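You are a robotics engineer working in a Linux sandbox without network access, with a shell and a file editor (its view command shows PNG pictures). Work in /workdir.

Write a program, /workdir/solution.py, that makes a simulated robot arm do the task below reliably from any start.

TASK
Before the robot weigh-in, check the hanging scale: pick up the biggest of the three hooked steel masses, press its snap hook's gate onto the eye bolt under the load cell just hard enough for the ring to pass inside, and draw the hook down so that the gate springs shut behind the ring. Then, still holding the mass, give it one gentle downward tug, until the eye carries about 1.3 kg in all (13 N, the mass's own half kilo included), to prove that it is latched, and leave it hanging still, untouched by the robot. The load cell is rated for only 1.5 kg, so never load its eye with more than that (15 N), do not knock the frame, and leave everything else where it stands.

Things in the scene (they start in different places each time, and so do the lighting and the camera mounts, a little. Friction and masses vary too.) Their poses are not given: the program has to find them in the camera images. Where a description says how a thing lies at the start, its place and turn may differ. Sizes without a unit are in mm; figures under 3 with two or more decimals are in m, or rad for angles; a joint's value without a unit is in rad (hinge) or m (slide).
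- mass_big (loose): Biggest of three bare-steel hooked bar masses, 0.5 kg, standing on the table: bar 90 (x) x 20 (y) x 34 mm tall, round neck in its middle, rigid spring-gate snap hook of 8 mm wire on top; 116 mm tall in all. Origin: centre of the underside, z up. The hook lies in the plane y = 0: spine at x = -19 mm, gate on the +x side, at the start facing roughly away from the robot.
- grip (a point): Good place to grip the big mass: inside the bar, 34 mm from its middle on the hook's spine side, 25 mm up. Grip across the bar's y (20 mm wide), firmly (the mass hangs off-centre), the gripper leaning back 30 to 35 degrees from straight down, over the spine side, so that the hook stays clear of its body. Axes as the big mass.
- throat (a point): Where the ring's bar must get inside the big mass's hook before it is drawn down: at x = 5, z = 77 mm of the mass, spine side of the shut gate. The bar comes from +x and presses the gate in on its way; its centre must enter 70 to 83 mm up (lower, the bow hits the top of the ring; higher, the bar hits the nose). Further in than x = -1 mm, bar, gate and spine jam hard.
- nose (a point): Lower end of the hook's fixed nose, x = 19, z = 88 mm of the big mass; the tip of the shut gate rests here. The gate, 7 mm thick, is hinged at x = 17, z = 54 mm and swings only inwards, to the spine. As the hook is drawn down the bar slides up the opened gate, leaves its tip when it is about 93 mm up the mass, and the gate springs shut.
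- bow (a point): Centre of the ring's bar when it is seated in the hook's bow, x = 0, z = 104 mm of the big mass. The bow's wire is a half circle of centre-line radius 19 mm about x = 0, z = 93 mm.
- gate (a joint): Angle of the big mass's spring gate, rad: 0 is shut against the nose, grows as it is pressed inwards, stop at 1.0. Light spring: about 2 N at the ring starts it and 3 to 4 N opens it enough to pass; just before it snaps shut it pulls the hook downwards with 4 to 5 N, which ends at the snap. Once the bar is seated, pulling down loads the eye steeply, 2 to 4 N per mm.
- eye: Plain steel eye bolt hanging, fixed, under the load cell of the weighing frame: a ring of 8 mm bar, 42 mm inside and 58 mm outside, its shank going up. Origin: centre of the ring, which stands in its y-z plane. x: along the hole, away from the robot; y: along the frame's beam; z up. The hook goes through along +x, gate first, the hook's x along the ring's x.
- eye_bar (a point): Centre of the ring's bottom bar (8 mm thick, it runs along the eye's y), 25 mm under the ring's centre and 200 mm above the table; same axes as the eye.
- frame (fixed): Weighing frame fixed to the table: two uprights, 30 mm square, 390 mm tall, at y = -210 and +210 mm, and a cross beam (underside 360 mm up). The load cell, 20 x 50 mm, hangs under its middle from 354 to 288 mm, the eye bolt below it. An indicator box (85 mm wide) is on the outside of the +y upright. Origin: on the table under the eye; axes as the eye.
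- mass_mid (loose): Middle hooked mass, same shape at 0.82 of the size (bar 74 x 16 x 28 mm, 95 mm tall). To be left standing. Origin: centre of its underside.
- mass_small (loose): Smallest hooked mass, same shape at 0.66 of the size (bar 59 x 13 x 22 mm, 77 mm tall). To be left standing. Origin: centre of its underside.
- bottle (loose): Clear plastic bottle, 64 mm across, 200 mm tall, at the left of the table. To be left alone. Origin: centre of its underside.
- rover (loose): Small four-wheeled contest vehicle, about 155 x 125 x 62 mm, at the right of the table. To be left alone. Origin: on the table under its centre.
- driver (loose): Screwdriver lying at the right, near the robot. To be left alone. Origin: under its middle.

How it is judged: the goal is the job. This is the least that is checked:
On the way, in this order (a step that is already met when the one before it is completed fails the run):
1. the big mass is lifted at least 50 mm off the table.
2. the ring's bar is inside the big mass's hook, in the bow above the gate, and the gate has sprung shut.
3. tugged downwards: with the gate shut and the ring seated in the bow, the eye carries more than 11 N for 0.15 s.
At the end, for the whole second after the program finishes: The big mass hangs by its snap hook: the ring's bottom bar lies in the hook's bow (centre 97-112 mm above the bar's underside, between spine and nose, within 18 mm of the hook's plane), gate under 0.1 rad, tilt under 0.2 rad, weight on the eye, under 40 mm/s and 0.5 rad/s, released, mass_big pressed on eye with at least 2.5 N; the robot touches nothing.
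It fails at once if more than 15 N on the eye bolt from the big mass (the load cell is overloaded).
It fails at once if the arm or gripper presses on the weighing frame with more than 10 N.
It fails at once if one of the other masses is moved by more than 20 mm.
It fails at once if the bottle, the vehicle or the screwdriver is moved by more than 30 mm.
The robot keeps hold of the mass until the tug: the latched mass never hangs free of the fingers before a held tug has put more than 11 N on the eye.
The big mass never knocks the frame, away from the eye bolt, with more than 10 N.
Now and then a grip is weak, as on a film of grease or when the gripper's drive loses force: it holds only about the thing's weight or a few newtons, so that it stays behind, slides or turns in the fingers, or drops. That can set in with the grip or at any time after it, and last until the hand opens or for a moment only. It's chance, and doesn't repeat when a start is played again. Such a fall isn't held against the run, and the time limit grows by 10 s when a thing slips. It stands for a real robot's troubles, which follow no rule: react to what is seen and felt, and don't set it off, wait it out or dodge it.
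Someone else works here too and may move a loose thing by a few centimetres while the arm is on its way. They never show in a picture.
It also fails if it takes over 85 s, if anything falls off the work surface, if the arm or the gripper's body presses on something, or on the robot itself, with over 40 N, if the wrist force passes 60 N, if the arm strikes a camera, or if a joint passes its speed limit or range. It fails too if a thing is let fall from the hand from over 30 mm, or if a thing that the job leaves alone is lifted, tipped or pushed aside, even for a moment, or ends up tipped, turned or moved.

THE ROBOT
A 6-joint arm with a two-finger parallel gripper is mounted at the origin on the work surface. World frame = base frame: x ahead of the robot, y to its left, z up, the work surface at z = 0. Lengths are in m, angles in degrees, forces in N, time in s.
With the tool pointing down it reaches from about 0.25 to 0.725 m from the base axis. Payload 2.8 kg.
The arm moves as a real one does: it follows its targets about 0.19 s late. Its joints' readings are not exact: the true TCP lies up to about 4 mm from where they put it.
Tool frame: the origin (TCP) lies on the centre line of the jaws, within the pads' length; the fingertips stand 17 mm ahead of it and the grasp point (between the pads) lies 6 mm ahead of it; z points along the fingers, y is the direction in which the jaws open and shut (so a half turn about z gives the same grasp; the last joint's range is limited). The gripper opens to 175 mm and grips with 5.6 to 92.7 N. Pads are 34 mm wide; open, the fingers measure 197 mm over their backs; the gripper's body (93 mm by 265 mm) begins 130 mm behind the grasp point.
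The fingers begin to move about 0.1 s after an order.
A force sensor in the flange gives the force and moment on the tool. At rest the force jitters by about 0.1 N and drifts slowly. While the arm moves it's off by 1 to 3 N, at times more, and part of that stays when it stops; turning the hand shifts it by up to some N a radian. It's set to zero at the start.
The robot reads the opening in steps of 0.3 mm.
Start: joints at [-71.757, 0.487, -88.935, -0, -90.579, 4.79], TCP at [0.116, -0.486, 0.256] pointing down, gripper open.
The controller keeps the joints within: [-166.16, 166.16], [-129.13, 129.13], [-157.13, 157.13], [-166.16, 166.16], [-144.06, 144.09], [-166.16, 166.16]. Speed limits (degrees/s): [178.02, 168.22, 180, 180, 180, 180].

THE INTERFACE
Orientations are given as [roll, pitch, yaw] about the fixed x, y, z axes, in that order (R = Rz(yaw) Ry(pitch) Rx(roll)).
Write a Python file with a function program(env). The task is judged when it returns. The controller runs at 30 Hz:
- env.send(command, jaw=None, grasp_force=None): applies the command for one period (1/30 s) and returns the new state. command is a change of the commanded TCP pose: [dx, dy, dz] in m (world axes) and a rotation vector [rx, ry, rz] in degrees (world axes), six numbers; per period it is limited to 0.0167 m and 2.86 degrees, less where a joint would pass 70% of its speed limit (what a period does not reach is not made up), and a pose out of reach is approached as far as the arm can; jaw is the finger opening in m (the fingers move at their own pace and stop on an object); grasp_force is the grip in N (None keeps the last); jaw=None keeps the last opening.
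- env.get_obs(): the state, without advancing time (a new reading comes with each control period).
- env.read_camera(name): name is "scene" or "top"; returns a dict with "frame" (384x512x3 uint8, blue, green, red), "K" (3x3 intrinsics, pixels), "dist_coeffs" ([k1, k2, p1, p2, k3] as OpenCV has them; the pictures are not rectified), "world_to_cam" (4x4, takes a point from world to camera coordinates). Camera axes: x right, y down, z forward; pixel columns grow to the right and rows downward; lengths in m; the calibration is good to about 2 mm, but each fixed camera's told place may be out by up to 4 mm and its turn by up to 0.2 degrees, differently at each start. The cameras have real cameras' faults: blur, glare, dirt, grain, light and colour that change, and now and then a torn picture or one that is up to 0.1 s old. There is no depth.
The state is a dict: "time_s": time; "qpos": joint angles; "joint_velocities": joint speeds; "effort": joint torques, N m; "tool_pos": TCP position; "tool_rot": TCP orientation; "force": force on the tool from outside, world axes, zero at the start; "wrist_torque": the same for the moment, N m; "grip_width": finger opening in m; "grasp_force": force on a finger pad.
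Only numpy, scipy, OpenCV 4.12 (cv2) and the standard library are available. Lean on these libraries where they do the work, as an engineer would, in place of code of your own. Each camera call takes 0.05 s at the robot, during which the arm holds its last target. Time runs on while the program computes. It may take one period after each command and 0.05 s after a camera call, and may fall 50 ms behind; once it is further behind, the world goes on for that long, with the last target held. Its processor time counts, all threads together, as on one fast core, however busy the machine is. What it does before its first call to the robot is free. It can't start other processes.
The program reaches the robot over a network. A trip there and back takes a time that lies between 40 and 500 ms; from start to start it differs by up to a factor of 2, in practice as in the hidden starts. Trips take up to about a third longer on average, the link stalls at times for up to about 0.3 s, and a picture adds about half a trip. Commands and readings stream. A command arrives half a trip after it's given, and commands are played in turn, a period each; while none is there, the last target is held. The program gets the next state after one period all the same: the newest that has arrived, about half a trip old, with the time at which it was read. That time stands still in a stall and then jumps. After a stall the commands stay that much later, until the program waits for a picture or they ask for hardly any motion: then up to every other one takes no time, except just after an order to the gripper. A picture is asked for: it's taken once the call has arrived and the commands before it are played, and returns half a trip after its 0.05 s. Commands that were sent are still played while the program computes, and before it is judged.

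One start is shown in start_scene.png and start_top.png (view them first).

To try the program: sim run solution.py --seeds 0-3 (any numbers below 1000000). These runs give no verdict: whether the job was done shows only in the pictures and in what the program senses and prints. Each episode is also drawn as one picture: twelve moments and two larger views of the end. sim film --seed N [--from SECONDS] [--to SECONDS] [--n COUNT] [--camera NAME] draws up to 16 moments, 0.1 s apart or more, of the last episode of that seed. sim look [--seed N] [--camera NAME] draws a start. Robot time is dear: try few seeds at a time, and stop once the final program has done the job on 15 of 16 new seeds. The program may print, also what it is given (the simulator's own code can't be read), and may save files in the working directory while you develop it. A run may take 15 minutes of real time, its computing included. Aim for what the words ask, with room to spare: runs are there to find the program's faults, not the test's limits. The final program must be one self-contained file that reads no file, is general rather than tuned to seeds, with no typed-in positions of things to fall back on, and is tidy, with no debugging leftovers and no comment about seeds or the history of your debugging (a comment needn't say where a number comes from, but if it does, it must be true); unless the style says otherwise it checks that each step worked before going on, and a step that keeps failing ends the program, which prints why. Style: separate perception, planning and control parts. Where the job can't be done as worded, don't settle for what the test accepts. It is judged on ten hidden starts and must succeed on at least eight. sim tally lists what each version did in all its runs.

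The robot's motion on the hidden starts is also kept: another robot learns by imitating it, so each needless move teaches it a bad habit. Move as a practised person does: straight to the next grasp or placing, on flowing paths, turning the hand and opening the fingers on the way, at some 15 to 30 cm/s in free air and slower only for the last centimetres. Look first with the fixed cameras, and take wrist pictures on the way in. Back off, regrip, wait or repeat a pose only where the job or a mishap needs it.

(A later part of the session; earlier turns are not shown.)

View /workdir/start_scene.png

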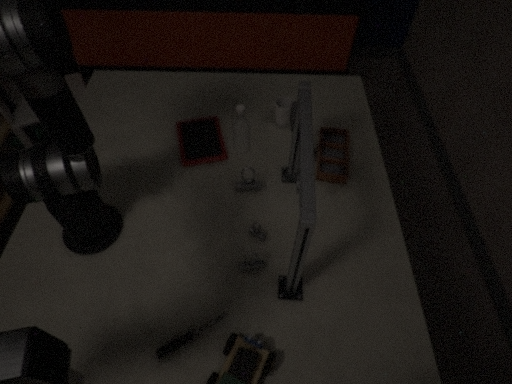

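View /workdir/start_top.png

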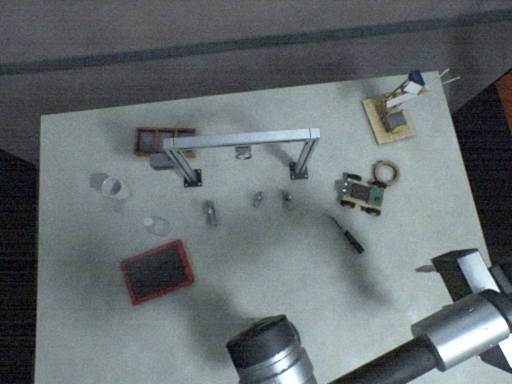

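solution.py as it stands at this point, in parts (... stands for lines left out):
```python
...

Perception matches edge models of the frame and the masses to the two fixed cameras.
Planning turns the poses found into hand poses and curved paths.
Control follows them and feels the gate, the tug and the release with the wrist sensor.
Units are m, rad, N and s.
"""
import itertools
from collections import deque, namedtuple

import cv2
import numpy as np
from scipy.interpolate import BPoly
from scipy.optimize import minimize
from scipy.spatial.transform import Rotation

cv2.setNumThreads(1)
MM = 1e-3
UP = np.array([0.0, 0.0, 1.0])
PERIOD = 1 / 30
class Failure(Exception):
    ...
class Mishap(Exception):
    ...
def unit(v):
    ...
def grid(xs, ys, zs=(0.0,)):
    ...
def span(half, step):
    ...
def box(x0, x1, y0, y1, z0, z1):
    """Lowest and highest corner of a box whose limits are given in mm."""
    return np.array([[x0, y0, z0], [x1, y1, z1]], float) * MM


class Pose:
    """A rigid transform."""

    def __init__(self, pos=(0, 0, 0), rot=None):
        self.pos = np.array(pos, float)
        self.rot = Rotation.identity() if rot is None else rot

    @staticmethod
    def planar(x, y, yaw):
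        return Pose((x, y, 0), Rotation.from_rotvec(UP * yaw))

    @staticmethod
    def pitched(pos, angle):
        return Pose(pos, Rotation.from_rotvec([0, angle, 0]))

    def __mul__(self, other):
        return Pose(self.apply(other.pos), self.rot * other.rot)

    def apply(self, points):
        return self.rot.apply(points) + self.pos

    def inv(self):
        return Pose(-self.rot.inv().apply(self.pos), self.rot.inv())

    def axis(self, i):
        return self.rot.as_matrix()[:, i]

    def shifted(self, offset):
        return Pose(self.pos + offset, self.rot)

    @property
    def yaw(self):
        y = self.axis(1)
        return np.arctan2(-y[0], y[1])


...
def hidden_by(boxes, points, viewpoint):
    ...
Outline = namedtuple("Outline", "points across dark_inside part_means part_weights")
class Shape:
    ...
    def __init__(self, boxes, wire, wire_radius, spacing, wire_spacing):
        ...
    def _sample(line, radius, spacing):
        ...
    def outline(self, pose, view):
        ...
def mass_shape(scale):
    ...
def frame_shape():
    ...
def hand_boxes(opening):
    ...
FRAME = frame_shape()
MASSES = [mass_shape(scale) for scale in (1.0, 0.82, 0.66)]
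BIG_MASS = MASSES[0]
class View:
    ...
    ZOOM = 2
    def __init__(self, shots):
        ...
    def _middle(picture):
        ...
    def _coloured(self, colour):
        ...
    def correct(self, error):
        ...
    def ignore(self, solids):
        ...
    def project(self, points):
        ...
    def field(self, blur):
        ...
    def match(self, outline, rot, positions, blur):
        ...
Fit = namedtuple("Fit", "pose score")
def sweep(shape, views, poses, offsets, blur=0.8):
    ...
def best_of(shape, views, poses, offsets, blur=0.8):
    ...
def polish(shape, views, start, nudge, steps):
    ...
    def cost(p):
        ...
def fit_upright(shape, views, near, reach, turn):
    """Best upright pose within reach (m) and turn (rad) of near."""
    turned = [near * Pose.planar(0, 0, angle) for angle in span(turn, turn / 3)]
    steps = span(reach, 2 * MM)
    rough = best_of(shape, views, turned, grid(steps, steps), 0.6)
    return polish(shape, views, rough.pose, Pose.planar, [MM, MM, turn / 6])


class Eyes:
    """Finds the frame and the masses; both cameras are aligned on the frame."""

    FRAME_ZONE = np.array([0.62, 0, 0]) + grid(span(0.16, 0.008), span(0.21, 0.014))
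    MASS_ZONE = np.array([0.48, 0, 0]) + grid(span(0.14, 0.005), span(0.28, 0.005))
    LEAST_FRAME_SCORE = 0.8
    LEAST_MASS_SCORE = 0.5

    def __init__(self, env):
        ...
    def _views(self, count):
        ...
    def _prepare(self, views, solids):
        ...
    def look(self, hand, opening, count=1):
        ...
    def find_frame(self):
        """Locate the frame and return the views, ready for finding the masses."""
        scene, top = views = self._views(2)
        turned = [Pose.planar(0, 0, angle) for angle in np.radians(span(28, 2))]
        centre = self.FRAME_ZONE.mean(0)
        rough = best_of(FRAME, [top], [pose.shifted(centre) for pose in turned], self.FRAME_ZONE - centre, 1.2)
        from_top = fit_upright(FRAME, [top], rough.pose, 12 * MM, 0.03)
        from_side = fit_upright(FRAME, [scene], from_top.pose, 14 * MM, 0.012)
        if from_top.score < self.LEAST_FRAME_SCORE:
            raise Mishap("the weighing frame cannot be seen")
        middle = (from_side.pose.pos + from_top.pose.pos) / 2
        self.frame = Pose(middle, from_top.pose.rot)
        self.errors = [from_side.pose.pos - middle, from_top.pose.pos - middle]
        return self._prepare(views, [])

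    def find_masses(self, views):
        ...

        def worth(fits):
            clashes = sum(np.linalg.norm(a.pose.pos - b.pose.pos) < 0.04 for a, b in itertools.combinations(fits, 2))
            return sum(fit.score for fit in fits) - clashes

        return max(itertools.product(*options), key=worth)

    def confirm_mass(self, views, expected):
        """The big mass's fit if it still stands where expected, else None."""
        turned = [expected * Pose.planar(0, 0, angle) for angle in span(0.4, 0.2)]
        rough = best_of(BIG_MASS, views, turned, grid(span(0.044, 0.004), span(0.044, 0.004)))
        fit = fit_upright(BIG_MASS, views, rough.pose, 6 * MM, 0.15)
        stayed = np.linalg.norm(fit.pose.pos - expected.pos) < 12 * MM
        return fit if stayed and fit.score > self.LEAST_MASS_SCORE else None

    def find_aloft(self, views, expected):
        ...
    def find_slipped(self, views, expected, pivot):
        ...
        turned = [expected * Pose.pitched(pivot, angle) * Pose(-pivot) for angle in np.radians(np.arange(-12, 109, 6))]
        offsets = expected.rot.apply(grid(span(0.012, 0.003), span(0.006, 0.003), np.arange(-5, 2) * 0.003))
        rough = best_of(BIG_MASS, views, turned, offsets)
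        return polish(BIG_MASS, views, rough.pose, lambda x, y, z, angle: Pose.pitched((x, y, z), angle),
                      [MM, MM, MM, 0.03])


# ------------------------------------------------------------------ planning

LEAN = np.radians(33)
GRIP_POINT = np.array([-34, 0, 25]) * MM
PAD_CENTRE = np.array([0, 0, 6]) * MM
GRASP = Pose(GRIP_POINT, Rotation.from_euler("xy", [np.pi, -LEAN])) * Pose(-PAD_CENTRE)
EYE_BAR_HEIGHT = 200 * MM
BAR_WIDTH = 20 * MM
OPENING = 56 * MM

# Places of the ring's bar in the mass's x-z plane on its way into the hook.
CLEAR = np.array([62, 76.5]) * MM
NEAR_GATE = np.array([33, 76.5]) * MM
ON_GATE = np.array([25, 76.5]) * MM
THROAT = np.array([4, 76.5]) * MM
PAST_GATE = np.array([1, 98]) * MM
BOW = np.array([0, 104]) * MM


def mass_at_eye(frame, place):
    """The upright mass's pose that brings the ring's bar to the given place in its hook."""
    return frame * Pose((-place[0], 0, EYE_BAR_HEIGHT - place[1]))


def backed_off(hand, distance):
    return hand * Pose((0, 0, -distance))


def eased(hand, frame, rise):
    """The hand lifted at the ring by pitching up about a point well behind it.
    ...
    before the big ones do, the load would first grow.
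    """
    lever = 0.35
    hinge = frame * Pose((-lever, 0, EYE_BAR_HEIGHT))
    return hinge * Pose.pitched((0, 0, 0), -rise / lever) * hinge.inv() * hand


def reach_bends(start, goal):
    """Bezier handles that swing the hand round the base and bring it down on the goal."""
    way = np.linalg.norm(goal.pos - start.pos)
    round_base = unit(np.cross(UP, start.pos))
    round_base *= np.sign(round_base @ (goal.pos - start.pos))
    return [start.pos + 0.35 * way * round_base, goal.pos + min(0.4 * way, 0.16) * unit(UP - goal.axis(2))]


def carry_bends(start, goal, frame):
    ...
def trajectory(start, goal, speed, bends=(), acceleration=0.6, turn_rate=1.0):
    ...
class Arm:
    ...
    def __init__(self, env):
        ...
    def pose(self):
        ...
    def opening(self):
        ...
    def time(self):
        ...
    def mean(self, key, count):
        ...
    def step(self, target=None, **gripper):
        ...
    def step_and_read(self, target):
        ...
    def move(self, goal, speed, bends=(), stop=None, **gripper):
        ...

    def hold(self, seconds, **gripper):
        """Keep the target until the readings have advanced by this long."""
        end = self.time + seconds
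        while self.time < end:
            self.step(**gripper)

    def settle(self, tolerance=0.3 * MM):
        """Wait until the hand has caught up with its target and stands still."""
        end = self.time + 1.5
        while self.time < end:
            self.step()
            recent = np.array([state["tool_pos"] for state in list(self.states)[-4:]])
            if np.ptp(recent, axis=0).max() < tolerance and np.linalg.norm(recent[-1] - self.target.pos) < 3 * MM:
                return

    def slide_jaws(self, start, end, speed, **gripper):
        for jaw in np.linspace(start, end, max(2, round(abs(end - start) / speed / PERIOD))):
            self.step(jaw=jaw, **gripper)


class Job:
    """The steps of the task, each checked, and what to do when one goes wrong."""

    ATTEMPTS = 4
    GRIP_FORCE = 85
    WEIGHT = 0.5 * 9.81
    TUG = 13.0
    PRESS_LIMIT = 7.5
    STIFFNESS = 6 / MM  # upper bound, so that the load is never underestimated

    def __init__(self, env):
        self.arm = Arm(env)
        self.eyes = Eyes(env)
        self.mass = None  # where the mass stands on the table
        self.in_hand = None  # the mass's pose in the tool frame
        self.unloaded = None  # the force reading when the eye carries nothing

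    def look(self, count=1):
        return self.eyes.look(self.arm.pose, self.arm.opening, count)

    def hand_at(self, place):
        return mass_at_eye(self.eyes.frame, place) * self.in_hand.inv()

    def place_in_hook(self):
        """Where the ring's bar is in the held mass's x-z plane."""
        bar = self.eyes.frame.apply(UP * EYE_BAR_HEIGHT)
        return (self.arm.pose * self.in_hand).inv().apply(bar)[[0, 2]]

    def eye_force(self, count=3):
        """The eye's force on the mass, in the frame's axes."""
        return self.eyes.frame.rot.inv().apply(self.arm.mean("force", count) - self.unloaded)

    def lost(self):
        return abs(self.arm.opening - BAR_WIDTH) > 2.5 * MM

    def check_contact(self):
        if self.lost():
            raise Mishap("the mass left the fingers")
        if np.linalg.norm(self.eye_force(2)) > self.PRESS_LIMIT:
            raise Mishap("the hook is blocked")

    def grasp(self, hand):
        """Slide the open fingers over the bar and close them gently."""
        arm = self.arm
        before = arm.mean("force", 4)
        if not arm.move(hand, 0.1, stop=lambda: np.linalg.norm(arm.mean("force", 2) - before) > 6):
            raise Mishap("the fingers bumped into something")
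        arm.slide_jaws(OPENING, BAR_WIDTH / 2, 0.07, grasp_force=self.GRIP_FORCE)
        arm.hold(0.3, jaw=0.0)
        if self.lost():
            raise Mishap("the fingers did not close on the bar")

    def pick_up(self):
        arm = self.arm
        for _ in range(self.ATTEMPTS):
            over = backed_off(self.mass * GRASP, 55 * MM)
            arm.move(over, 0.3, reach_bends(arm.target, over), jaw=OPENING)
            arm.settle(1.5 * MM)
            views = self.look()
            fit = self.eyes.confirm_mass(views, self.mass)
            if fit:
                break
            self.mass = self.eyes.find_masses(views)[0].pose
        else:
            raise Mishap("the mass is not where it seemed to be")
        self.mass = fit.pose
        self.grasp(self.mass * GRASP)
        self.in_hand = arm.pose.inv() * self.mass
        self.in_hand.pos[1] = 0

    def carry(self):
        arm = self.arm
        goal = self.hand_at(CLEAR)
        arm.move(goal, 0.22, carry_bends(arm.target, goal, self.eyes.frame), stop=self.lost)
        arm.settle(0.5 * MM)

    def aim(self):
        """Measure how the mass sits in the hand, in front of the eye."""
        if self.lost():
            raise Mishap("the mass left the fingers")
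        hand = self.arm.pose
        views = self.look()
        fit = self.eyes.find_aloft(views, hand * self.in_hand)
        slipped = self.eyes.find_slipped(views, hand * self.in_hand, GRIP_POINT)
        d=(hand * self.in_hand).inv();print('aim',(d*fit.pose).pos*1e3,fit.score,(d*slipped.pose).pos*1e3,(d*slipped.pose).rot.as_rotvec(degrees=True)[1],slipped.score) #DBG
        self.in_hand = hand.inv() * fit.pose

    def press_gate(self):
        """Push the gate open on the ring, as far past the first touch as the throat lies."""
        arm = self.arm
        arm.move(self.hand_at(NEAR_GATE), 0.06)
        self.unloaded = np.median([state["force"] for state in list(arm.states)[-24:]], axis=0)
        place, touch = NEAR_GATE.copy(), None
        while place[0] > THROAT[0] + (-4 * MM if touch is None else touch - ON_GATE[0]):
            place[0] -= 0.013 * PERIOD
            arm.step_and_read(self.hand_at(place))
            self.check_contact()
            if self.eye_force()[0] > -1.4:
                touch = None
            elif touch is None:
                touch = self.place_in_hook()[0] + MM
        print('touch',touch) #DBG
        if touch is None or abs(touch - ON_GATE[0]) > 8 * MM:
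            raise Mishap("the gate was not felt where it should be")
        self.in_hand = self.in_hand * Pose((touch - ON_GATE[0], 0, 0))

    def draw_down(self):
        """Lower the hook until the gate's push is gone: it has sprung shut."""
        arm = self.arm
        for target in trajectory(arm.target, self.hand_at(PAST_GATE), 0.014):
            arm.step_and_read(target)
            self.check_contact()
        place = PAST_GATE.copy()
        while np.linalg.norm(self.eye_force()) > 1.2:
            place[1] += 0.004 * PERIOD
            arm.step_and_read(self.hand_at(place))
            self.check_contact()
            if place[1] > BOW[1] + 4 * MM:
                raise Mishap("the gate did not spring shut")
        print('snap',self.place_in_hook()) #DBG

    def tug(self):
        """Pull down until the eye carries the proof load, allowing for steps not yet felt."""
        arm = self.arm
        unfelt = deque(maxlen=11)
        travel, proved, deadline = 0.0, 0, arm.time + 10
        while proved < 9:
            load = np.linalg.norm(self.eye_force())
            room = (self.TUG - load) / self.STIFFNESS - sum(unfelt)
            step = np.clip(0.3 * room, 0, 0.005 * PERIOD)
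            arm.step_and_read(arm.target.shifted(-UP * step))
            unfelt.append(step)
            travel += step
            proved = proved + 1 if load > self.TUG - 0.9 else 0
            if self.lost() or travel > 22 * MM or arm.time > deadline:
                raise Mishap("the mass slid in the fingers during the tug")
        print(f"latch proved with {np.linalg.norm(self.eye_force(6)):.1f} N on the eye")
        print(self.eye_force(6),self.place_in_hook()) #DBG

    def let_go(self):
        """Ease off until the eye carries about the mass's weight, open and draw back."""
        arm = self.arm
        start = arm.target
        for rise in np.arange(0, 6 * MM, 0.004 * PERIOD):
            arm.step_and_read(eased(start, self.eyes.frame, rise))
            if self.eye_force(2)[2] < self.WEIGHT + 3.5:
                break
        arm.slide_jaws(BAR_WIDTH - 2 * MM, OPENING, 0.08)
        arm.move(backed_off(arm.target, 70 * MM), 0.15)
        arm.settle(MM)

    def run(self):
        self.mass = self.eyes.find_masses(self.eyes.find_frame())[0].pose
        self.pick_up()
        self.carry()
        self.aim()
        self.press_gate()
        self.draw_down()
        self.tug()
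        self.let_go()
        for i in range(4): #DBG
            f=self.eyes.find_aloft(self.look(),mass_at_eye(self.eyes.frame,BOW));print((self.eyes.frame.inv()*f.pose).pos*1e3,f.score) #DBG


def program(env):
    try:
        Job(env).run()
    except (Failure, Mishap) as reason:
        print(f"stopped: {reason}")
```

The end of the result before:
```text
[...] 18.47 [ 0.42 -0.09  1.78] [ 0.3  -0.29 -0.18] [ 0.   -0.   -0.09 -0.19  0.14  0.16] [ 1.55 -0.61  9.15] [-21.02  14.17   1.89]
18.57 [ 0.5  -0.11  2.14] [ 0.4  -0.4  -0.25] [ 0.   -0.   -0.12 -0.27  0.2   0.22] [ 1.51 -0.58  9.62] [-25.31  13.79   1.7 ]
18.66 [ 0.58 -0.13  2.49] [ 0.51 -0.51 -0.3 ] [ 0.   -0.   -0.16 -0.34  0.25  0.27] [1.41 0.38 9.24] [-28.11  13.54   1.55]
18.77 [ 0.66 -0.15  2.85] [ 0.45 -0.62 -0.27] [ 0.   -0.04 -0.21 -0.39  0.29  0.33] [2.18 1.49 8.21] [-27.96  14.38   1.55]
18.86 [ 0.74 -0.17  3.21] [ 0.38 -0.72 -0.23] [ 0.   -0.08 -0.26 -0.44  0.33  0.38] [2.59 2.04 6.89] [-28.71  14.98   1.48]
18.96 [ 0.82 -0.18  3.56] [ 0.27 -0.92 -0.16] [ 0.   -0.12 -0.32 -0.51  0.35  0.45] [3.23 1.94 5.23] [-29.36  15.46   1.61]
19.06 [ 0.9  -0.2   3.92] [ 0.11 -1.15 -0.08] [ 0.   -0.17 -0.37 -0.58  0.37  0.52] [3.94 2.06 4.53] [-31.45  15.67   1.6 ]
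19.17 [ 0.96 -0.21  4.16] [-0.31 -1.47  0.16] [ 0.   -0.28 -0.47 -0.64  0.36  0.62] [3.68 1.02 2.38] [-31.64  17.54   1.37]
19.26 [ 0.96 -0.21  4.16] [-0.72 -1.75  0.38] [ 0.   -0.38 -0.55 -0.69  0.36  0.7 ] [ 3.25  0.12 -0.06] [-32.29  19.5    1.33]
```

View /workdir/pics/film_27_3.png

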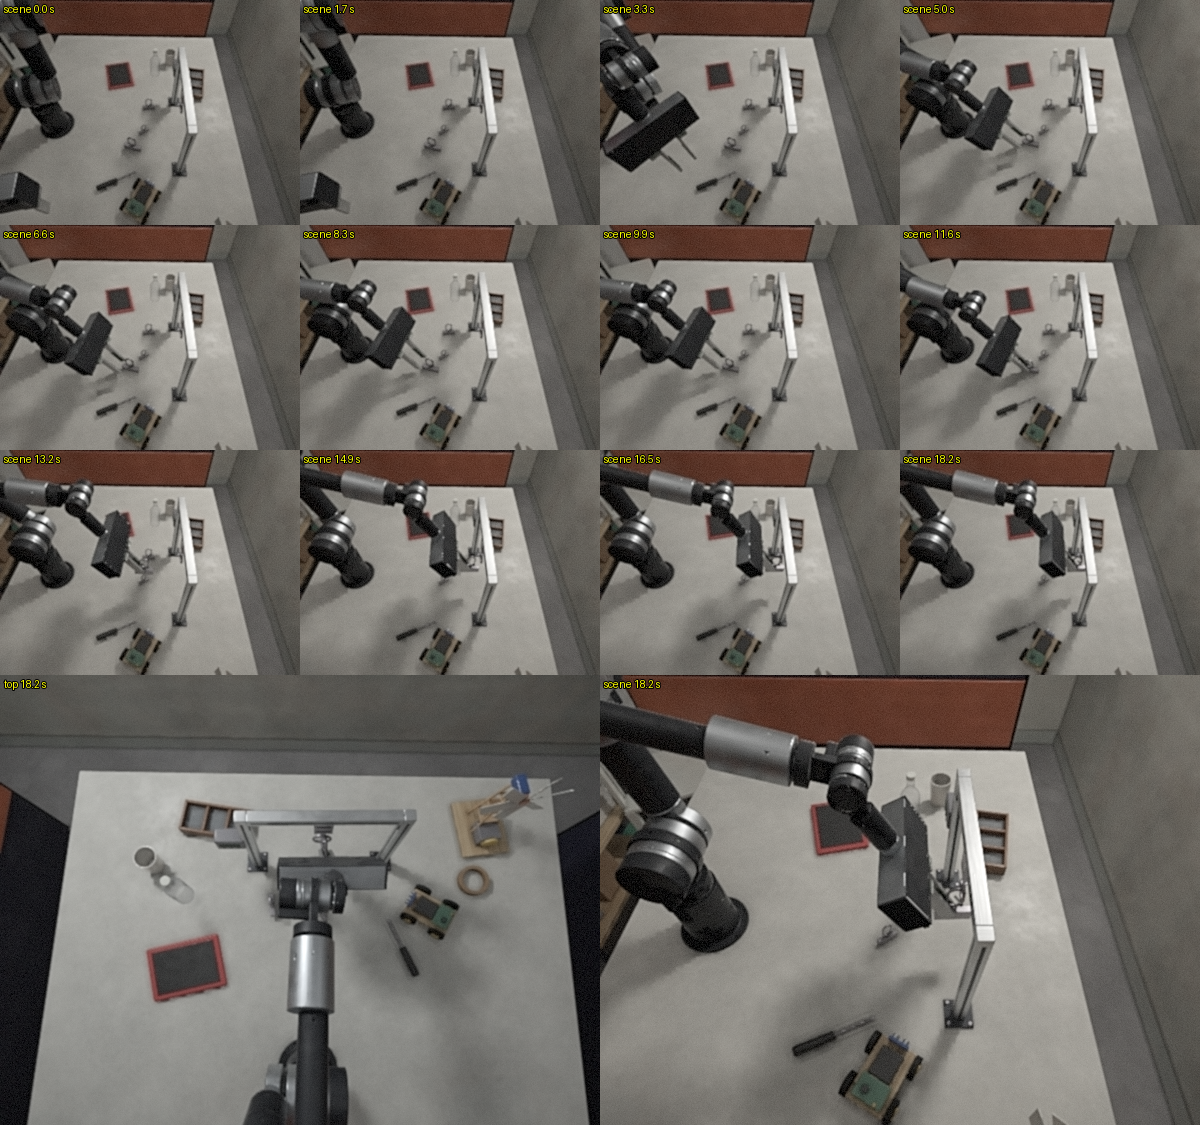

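```bash
cd /workdir; cat > kin.py <<'E'
import pickle,numpy as np,glob
from scipy.optimize import least_squares
from scipy.spatial.transform import Rotation as R
np.set_printoptions(suppress=True,precision=4,linewidth=200)
L=sum([pickle.load(open(f,'rb'))[0][::5] for f in glob.glob('data/run_*')],[])
q=np.radians([s['qpos'] for s in L]);P=np.array([s['tool_pos'] for s in L]);Z=R.from_euler('xyz',[s['tool_rot'] for s in L],degrees=True).apply([0,0,1])
def f(p):
    h,a,b,t,r0,y0,c,a2=p
    W=P-t*Z;r=W[:,0]*np.cos(q[:,0])+W[:,1]*np.sin(q[:,0]);y=-W[:,0]*np.sin(q[:,0])+W[:,1]*np.cos(q[:,0])
    u=q[:,1];v=q[:,1]-q[:,2]
    return np.r_[r0+a*np.sin(u)+a2*np.cos(u)+b*np.sin(v)+c*np.cos(v)-r,h+a*np.cos(u)-a2*np.sin(u)+b*np.cos(v)-c*np.sin(v)-W[:,2],y-y0]
s=least_squares(f,[.2,.4,.4,.3,0,0,0,0]);print(s.x,np.abs(s.fun).max())
E
python3 kin.py
```

```text
[ 0.2708  0.3455  0.452   0.3806  0.0392 -0.0401 -0.0129  0.0048] 0.044233731379360985
```

```bash
cd /workdir; cat >> kin.py <<'E'
import itertools
Rt=R.from_euler('xyz',[s['tool_rot'] for s in L],degrees=True)
for sg in itertools.product((1,-1),repeat=2):
  ax=np.array([[0,0,1],[0,1,0],[0,-1,0],[0,0,sg[0]],[0,-1,0],[0,0,sg[1]]],float)
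  Rs=[R.identity(len(q))]
  for i in range(6):Rs.append(Rs[-1]*R.from_rotvec(q[:,i:i+1]*ax[i]))
  e=(Rs[-1].inv()*Rt);print(sg,e.mean().as_rotvec(degrees=True),np.degrees((e*e.mean().inv()).magnitude().max()))
  if (e*e.mean().inv()).magnitude().max()<.02:
    A=np.concatenate([r.as_matrix() for r in Rs],2).reshape(-1,21)
    x=np.linalg.lstsq(A,P.ravel(),rcond=1e-6)[0];print(x.reshape(7,3),np.abs(A@x-P.ravel()).max())
E
python3 kin.py
```

```text
[ 0.2708  0.3455  0.452   0.3806  0.0392 -0.0401 -0.0129  0.0048] 0.044233731379360985
(1, 1) [  0.   0. 180.] 7.394534897414643e-14
[[-0.     -0.      0.1445]
 [ 0.      0.0029  0.1445]
 [ 0.      0.0029  0.3514]
 [ 0.      0.0029  0.2476]
 [-0.     -0.0252  0.2476]
 [ 0.     -0.0252  0.1949]
 [-0.      0.      0.1949]] 1.3253287356462806e-15
(1, -1) [  -0.       -0.     -121.0137] 179.32336565111083
(-1, 1) [-22.1558 -16.7536 157.0227] 85.30824035385318
(-1, -1) [  -0.       26.3719 -143.7015] 146.59068502452175
```

```bash
cd /workdir; python3 - <<'E'
s=open('solution.py').read()
def between(a,b,new):
    global s
    i=s.index(a);j=s.index(b,i) if b else len(s);s=s[:i]+new+s[j:]
s=s.replace('''    @property
    def yaw(self):
        y = self.axis(1)
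        return np.arctan2(-y[0], y[1])
''','''    def pitched_about(self, pivot, angle):
        """This pose turned about its own y axis through the pivot, which is in its own axes."""
        return self * Pose.pitched(pivot, angle) * Pose(-pivot)

    @property
    def droop(self):
        """How far the x axis points below the horizontal."""
        return np.arctan2(-self.axis(0)[2], self.axis(2)[2])
''')
between('    def confirm_mass(','# ------------------------------------------------------------------ planning','''    def follow_mass(self, views, expected, neighbours):
        """Fit of the standing big mass within a few centimetres of where it was."""
        offsets = grid(span(0.056, 0.004), span(0.056, 0.004))
        for other in neighbours:
            offsets = offsets[np.linalg.norm(expected.pos + offsets - other.pos, axis=1) > 0.025]
        turned = [expected * Pose.planar(0, 0, angle) for angle in span(0.4, 0.2)]
        rough = best_of(BIG_MASS, views, turned, offsets)
        return fit_upright(BIG_MASS, views, rough.pose, 8 * MM, 0.15)

    def find_aloft(self, views, expected, reach):
        """Fit of the held or hanging mass at the expected height and turn."""
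        offsets = expected.rot.apply(grid(span(reach, 0.002), span(0.010, 0.002)))
        rough = best_of(BIG_MASS, views, [expected], offsets, 0.6)
        return polish(BIG_MASS, views, rough.pose, lambda x, y: Pose((x, y, 0)), [MM, MM])

    def find_slipped(self, views, expected, pivot):
        """Fit of the held mass if it has turned about the pads and slid between them."""
        turned = [expected.pitched_about(pivot, angle) for angle in np.radians(np.arange(-12, 103, 6))]
        offsets = expected.rot.apply(grid(span(0.012, 0.003), span(0.006, 0.003), np.arange(-5, 2) * 0.003))
        rough = best_of(BIG_MASS, views, turned, offsets)
        return polish(BIG_MASS, views, rough.pose, lambda x, y, z, angle: Pose.pitched((x, y, z), angle),
                      [MM, MM, MM, 0.03])


''')
between('LEAN = np','EYE_BAR_HEIGHT','''SHOULDER = np.array([0, 0, 289]) * MM
WRIST_TO_TCP = 390 * MM
LEAST_ARM_SPAN = 248 * MM  # shoulder to wrist; any closer and the elbow nears its stop
PAD_CENTRE = np.array([0, 0, 6]) * MM
GRIP_POINT = np.array([-34, 0, 25]) * MM
STAND_OFF = np.array([-45, 0, 65]) * MM
''')
between('def backed_off(','def reach_bends(','''def arm_span(hand):
    return np.linalg.norm(hand.apply(-UP * WRIST_TO_TCP) - SHOULDER)


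def plan_grasp(mass):
    """Hand poses standing off and on the bar; the hand leans back less if the elbow needs the room."""
    for lean in np.radians(np.arange(33, 15, -1)):
        grasp = mass * Pose(GRIP_POINT, Rotation.from_euler("xy", [np.pi, -lean])) * Pose(-PAD_CENTRE)
        stand_off = grasp.shifted(mass.rot.apply(STAND_OFF))
        if min(arm_span(grasp), arm_span(stand_off)) > LEAST_ARM_SPAN:
            return stand_off, grasp
    raise Failure("the mass stands too close to the robot's base")


def raised_by_shoulder(hand, base_angle, rise):
    """The hand lifted by the shoulder joint alone.

    In a straight lift the elbow or the wrist breaks free first and turns downwards,
    which adds to the load on the eye before it eases.
    """
    shoulder = Pose(SHOULDER, Rotation.from_rotvec(UP * base_angle))
    return shoulder.pitched_about(np.zeros(3), -rise / np.linalg.norm(hand.pos[:2])) * shoulder.inv() * hand


def free_spot(frame, neighbours, near):
    """A place in front of the frame with room to tip a mass down, close to the given point."""
    obstacles = [mass.pos for mass in neighbours] + [frame.apply([0, side * 0.21, 0]) for side in (-1, 1)]
    footprint = grid(np.arange(-0.06, 0.17, 0.02), [0.0])
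    spots = [frame * Pose(offset) for offset in grid([-0.16, -0.14, -0.12], span(0.2, 0.01))]
    spots = [spot for spot in spots if abs(spot.pos[1]) < 0.19 and spot.pos[0] > 0.45]

    def worth(spot):
        room = cdist(spot.apply(footprint), obstacles).min()
        return min(room, 0.09) - 0.05 * np.linalg.norm(spot.pos[:2] - near[:2])

    return max(spots, key=worth)


''')
s=s.replace("from scipy.spatial.transform","from scipy.spatial.distance import cdist\nfrom scipy.spatial.transform")
s=s.replace("PAST_GATE = np.array([1, 98])","PAST_GATE = np.array([1, 99.5])")
between('    def settle(','    def slide_jaws','''    def settle(self, tolerance):
        """Wait until the hand stands at its target; if it stops short, go on from where it is."""
        end = self.time + 1.2
        while self.time < end:
            self.step()
            recent = np.array([state["tool_pos"] for state in list(self.states)[-4:]])
            if np.ptp(recent, axis=0).max() < tolerance and np.linalg.norm(recent[-1] - self.target.pos) < 3 * MM:
                return
        self.target = self.pose

''')
between('class Job:',None,'''class Job:
    """The steps of the task, each checked, and what to do when one goes wrong."""

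    ATTEMPTS = 4
    FIRM_GRIP = 85
    HINGE_GRIP = 8
    WEIGHT = 0.5 * 9.81
    TUG = 13.0
    PRESS_LIMIT = 7.5
    STIFFNESS = 6 / MM  # upper bound, so that the load to come is never underestimated

    def __init__(self, env):
        self.arm = Arm(env)
        self.eyes = Eyes(env)
        self.mass = None  # the big mass's pose on the table
        self.neighbours = []  # the other masses' poses
        self.in_hand = None  # the big mass's pose in the tool frame
        self.unloaded = None  # the force reading when the eye carries nothing
        self.at_ring = False  # whether the hook may have caught the ring

    # What is seen and felt

    def look(self):
        return self.eyes.look(self.arm.pose, self.arm.opening)

    def hand_at(self, place):
        return mass_at_eye(self.eyes.frame, place) * self.in_hand.inv()

    def place_in_hook(self):
        """Where the ring's bar is in the held mass's x-z plane."""
        bar = self.eyes.frame.apply(UP * EYE_BAR_HEIGHT)
        return (self.arm.pose * self.in_hand).inv().apply(bar)[[0, 2]]

    def eye_force(self, count=3):
        """The eye's force on the mass, in the frame's axes."""
        return self.eyes.frame.rot.inv().apply(self.arm.mean("force", count) - self.unloaded)

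    def lost(self):
        return abs(self.arm.opening - BAR_WIDTH) > 2.5 * MM

    def check_contact(self):
        if self.lost():
            raise Mishap("the mass left the fingers")
        if np.linalg.norm(self.eye_force(2)) > self.PRESS_LIMIT:
            raise Mishap("the hook is blocked")

    def force_guard(self, limit):
        """A test of whether the force has changed from now by more than the limit."""
        before = self.arm.mean("force", 4)
        return lambda: np.linalg.norm(self.arm.mean("force", 2) - before) > limit

    def seen_hanging(self):
        fit = self.eyes.find_aloft(self.look(), mass_at_eye(self.eyes.frame, BOW), 8 * MM)
        print('hang',(self.eyes.frame.inv()*fit.pose).pos*1e3,fit.score) #DBG
        return fit.score > self.eyes.LEAST_HANGING_SCORE

    # The steps

    def survey(self, views):
        big, *others = self.eyes.find_masses(views)
        print('survey',big.pose.pos,big.score,[o.score for o in others]) #DBG
        if big.score < self.eyes.LEAST_MASS_SCORE:
            raise Failure("the big mass is not seen standing on the table")
        self.mass, self.neighbours = big.pose, [fit.pose for fit in others]

    def grasp(self, hand, bends=()):
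        """Slide the open fingers over the bar and close them gently."""
        arm = self.arm
        if not arm.move(hand, 0.12, bends, stop=self.force_guard(6)):
            raise Mishap("the fingers bumped into something")
        arm.slide_jaws(OPENING, BAR_WIDTH / 2, 0.07, grasp_force=self.FIRM_GRIP)
        arm.hold(0.3, jaw=0.0)
        if self.lost():
            raise Mishap("the fingers did not close on the bar")

    def pick_up(self):
        arm = self.arm
        stand_off, _ = plan_grasp(self.mass)
        arm.move(stand_off, 0.3, reach_bends(arm.target, stand_off), jaw=OPENING)
        arm.settle(1.5 * MM)
        fit = self.eyes.follow_mass(self.look(), self.mass, self.neighbours)
        print('follow',(fit.pose.pos-self.mass.pos)*1e3,fit.score) #DBG
        if fit.score < self.eyes.LEAST_MASS_SCORE:
            raise Mishap("the mass is no longer where it was")
        self.mass = fit.pose
        stand_off, grasp = plan_grasp(self.mass)
        self.grasp(grasp, [stand_off.pos] * 2)
        self.in_hand = arm.pose.inv() * self.mass
        self.in_hand.pos[1] = 0

    def carry(self):
        arm = self.arm
        goal = self.hand_at(CLEAR)
        if not arm.move(goal, 0.22, carry_bends(arm.target, goal, self.eyes.frame), stop=self.lost):
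            raise Mishap("the mass left the fingers")
        arm.settle(0.5 * MM)

    def aim(self):
        """Measure how the mass sits in the hand, in front of the eye."""
        if self.lost():
            raise Mishap("the mass left the fingers")
        hand = self.arm.pose
        expected = hand * self.in_hand
        views = self.look()
        level = self.eyes.find_aloft(views, expected, 0.03)
        slipped = self.eyes.find_slipped(views, expected, GRIP_POINT)
        turned = abs(slipped.pose.droop - expected.droop) > 0.06 and slipped.score > level.score + 0.04
        d=expected.inv();print('aim',(d*level.pose).pos*1e3,level.score,(d*slipped.pose).pos*1e3,np.degrees(slipped.pose.droop),slipped.score) #DBG
        self.in_hand = hand.inv() * (slipped if turned else level).pose
        if turned:
            raise Mishap("the mass turned in the fingers")

    def press_gate(self):
        """Push the gate open on the ring, as far past the first touch as the throat lies."""
        arm = self.arm
        self.at_ring = True
        arm.move(self.hand_at(NEAR_GATE), 0.06)
        self.unloaded = np.median([state["force"] for state in list(arm.states)[-24:]], axis=0)
        place, touch = NEAR_GATE.copy(), None
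        while place[0] > THROAT[0] + (0 if touch is None else touch - ON_GATE[0]):
            place[0] -= 0.013 * PERIOD
            arm.step_and_read(self.hand_at(place))
            self.check_contact()
            if self.eye_force()[0] > -1.4:
                touch = None
            elif touch is None:
                touch = self.place_in_hook()[0]
        print('touch',touch) #DBG
        if touch is None or abs(touch - ON_GATE[0]) > 8 * MM:
            raise Mishap("the gate was not felt where it should be")
        self.in_hand = self.in_hand * Pose((touch - ON_GATE[0], 0, 0))

    def draw_down(self):
        """Lower the hook until the gate's push is gone: it has sprung shut."""
        arm = self.arm
        for target in trajectory(arm.target, self.hand_at(PAST_GATE), 0.014):
            arm.step_and_read(target)
            self.check_contact()
        place = PAST_GATE.copy()
        while np.linalg.norm(self.eye_force()) > 1.2:
            place[1] += 0.004 * PERIOD
            arm.step_and_read(self.hand_at(place))
            self.check_contact()
            if place[1] > BOW[1] + 4 * MM:
                raise Mishap("the gate did not spring shut")

    def tug(self):
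        """Pull down until the eye carries the proof load, allowing for steps not yet felt."""
        arm = self.arm
        unfelt = deque(maxlen=11)
        travel, proved, deadline = 0.0, 0, arm.time + 10
        while proved < 8:
            load = np.linalg.norm(self.eye_force())
            room = (self.TUG + 0.3 - load) / self.STIFFNESS - sum(unfelt)
            step = np.clip(0.3 * room, 0, 0.005 * PERIOD)
            arm.step_and_read(arm.target.shifted(-UP * step))
            unfelt.append(step)
            travel += step
            proved = proved + 1 if load > self.TUG - 0.8 else 0
            if self.lost() or travel > 20 * MM or arm.time > deadline:
                raise Mishap("the mass slid in the fingers during the tug")
        print(f"latch proved with {np.linalg.norm(self.eye_force(6)):.1f} N on the eye")
        print(self.eye_force(6),self.place_in_hook()) #DBG

    def let_go(self):
        """Ease off until the eye carries little more than the mass, open and draw back."""
        arm = self.arm
        start, base_angle = arm.target, np.radians(arm.states[-1]["qpos"][0])
        rise = 0.0
        while rise < 8 * MM and self.eye_force(2)[2] > self.WEIGHT + 5:
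            rise += (0.009 if rise < 2.5 * MM else 0.003) * PERIOD
            arm.step_and_read(raised_by_shoulder(start, base_angle, rise))
        arm.slide_jaws(BAR_WIDTH - MM, OPENING, 0.08)
        arm.move(arm.target.shifted(self.eyes.frame.rot.apply(STAND_OFF)), 0.15)
        arm.settle(1.5 * MM)

    # Recovery

    def set_down(self):
        """Stand a mass that turned in the fingers on its low corner and let it hinge level."""
        arm = self.arm
        droop = (arm.pose * self.in_hand).droop
        pads = self.in_hand.inv().apply(PAD_CENTRE)
        corner = np.array([np.copysign(45 * MM, droop), 0, 0])
        self.mass = free_spot(self.eyes.frame, self.neighbours, arm.pose.pos)
        _, grasp = plan_grasp(self.mass)
        relean = (self.mass.inv() * grasp * self.in_hand).droop

        def hand_for(angle):
            point = self.mass.pitched_about(corner, angle).apply(pads)
            point[2] = max(point[2], GRIP_POINT[2])
            return Pose(point, grasp.rot) * Pose(-PAD_CENTRE)

        above = hand_for(relean).shifted(UP * 15 * MM)
        height = max(arm.target.pos[2], above.pos[2] + 0.1)
        bends = [np.r_[(arm.target.pos - 0.04 * self.eyes.frame.axis(0))[:2], height]] * 2 + [np.r_[above.pos[:2], height]] * 2
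        arm.move(above, 0.15, bends)
        arm.move(hand_for(relean), 0.03, stop=self.force_guard(6))
        arm.hold(0.2, grasp_force=self.HINGE_GRIP)
        jammed = self.force_guard(20)
        for angle in np.linspace(relean, 0, 10 + round(abs(relean) / 0.7 / PERIOD)):
            arm.step(hand_for(angle))
            if jammed():
                break
        arm.hold(0.3)

    def open_and_back_off(self):
        arm = self.arm
        arm.slide_jaws(arm.opening, OPENING, 0.08)
        back = -unit(arm.target.axis(2) * [1, 1, 0])
        arm.move(arm.target.shifted(back * 0.03 + UP * 0.08), 0.15)
        arm.settle(1.5 * MM)

    def caught_on_ring(self):
        """Draw the hook back from the ring; True if the ring holds it."""
        arm = self.arm
        back = self.eyes.frame.axis(0) * min(self.place_in_hook()[0] - CLEAR[0], 0)
        held = lambda: self.eye_force()[0] > 3 or self.lost()
        return not arm.move(arm.target.shifted(back), 0.012, stop=held)

    def regrasp_hanging(self):
        """Take the latched mass again where it hangs."""
        arm = self.arm
        hanging = mass_at_eye(self.eyes.frame, BOW)
        hanging = self.eyes.find_aloft(self.look(), hanging, 8 * MM).pose
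        stand_off, grasp = plan_grasp(hanging)
        self.unloaded = arm.mean("force", 6) - UP * self.WEIGHT
        self.grasp(grasp, [stand_off.pos])
        self.in_hand = arm.pose.inv() * hanging

    def recover(self):
        """Leave the mass standing or hanging, and the open hand clear of it; True if it hangs."""
        arm = self.arm
        arm.hold(0.3)
        if self.in_hand is not None and not self.lost():
            if not self.at_ring:
                self.set_down()
            elif self.place_in_hook()[1] < PAST_GATE[1] - 8 * MM and not self.caught_on_ring():
                self.at_ring = False
                arm.settle(0.5 * MM)
                with suppress(Mishap):
                    self.aim()
                self.set_down()
        self.open_and_back_off()
        self.in_hand = None
        if self.at_ring and self.seen_hanging():
            return True
        self.at_ring = False
        self.survey(self.look())
        return False

    def run(self):
        self.survey(self.eyes.find_frame())
        hanging = False
        for _ in range(self.ATTEMPTS):
            try:
                if hanging:
                    self.regrasp_hanging()
                else:
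                    self.pick_up()
                    self.carry()
                    self.aim()
                    self.press_gate()
                    self.draw_down()
                self.tug()
                self.let_go()
                if not self.seen_hanging():
                    raise Mishap("the mass is not seen hanging")
                print("the mass hangs from the eye")
                return
            except Mishap as mishap:
                print(f"mishap: {mishap}")
                hanging = self.recover()
        raise Failure(f"no success in {self.ATTEMPTS} attempts")


def program(env):
    try:
        Job(env).run()
    except Failure as reason:
        print(f"stopped: {reason}")
''')
s=s.replace("from collections import deque, namedtuple\n","from collections import deque, namedtuple\nfrom contextlib import suppress\n")
s=s.replace("    LEAST_MASS_SCORE = 0.5\n","    LEAST_MASS_SCORE = 0.5\n    LEAST_HANGING_SCORE = 0.33\n").replace('raise Mishap("the weighing','raise Failure("the weighing')
open('solution.py','w').write(s)
E
cat > summ.py <<'E'
import pickle,numpy as np,sys,re
np.set_printoptions(suppress=True,precision=1,linewidth=200)
for line in sys.stdin:
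    line=re.sub(r'(\d\.\d\d\d)\d+',r'\1',line.rstrip()).replace('np.float64','').replace('peaks (forces smoothed over 0.04 s; joint_speed as a share of its limit)','')
    if 'drawn' in line or 'printed:' in line: continue
    print(line)
    m=re.search(r'LOG (\d+)',line)
    if m:
        log,_=pickle.load(open(f'data/run_{m[1]}.pkl','rb'));F=np.array([s['force'] for s in log]);tg=[s['tag'].split('/')[0] for s in log]
        if 'tug' in tg and 'let_go' in tg and 'press_gate' in tg:
            i=tg.index('press_gate');b=np.median(F[i-6:i+18],0);j=tg.index('tug');k=tg.index('let_go')
            n=np.linalg.norm(np.array([np.convolve(c,np.ones(3)/3,'same') for c in (F-b).T]).T,axis=1)
            r=[x for x in range(k,len(log)) if log[x]['grasp_force']<40][0]
            print('    >> press %.1f tug %.1f ease %.1f  t>11 %.2f'%(n[i+18:j].max(),n[j:k].max(),n[k:r].max(),(n[j:r]>11).sum()/30),'drift',np.median(F[j:j+6],0)-b,'release',F[r-2]-b,'W',np.median(F[r+2:r+10],0)-b,'elbow %.0f'%min(s['qpos'][2] for s in log))
E
cat solution.py wrap.py > dev.py; sim run dev.py --seeds 2,3,5,6 | python3 summ.py
```

```text
seed 2: ran (23.08 s, 1.58 s of it while the program computed)
  : {'wrist_N': 8.56, 'joint_speed': 0.41}; upsets: ['mass_big was moved 19 mm at 5.3 s']
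    survey [0.489 0.198 0.    ] 0.817 [(0.743), (0.843)]
    follow [16.703 -7.743  0.    ] 0.783
    aim [ 0.460 -5.238  0.    ] 0.681 [-0.111 -6.149   4.247] 0.240 0.728
    touch 0.024
    latch proved with 12.4 N on the eye
    [-2.528 -2.312 11.965] [-0.000  0.103]
    hang [ 1.023  5.503 96.    ] 0.467
    the mass hangs from the eye
    LOG 37923
    >> press 4.7 tug 12.6 ease 12.9  t>11 1.57 drift [0.4 0.1 0.1] release [ 0.  -0.9  5.2] W [0.  0.4 4.6] elbow -138
seed 3: ran (21.57 s, 1.57 s of it while the program computed)
  : {'wrist_N': 10.1, 'joint_speed': 0.28}; upsets: ['mass_big was moved 25 mm at 3.6 s']
    survey [ 0.438 -0.132  0.   ] 0.785 [(0.881), (0.841)]
    follow [-12.255  20.373    0.    ] 0.702
    aim [-1.861 -5.878  0.    ] 0.692 [-1.644 -5.745 -0.416] -0.231 0.693
    touch 0.025
    latch proved with 12.8 N on the eye
    [-1.840 -0.751 12.694] [-0.000  0.103]
    hang [-1.347 -1.132 96.    ] 0.639
    the mass hangs from the eye
    LOG 68717
    >> press 4.5 tug 12.9 ease 13.1  t>11 1.13 drift [-0.1 -0.1  0.4] release [ 1.1 -0.1  2.4] W [ 0.5 -0.   5.8] elbow -154
seed 5: ran (22.81 s, 1.54 s of it while the program computed)
  : {'wrist_N': 9.06, 'joint_speed': 0.52}
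    survey [0.420 0.148 0.    ] 0.863 [(0.880), (0.801)]
    follow [-0.074 -0.243  0.    ] 0.819
    aim [-0.437 -2.875  -0.    ] 0.778 [-1.294  -1.412 -4.460] 0.626 0.814
    touch 0.025
    latch proved with 12.6 N on the eye
    [-1.935 -0.829 12.379] [-0.000  0.103]
    hang [-0.25  0.5  96.  ] 0.607
    the mass hangs from the eye
    LOG 88998
    >> press 4.3 tug 12.7 ease 12.7  t>11 1.47 drift [ 0.2 -0.3 -0.2] release [1.6 0.9 4.2] W [ 0.4 -0.2  5.4] elbow -148
seed 6: ran (23.02 s, 1.46 s of it while the program computed)
  : {'wrist_N': 9.66, 'joint_speed': 0.43}
    survey [0.476 0.139 0.    ] 0.986 [(0.758), (0.904)]
    follow [-0.075 -5.380  0.    ] 0.608
    aim [ 6.802 -0.175 -0.    ] 0.836 [ 6.506  0.166 -3.095] 0.269 0.864
    touch 0.023
    latch proved with 12.4 N on the eye
    [-1.400 -0.520 12.339] [-0.000  0.103]
    hang [ 0.908 -0.752 96.    ] 0.714
    the mass hangs from the eye
    LOG 08758
    >> press 4.5 tug 12.4 ease 12.8  t>11 1.43 drift [ 0.2 -0.1 -0.1] release [-0.4  0.1  3.9] W [0.5 0.1 5.6] elbow -153
4 run
```

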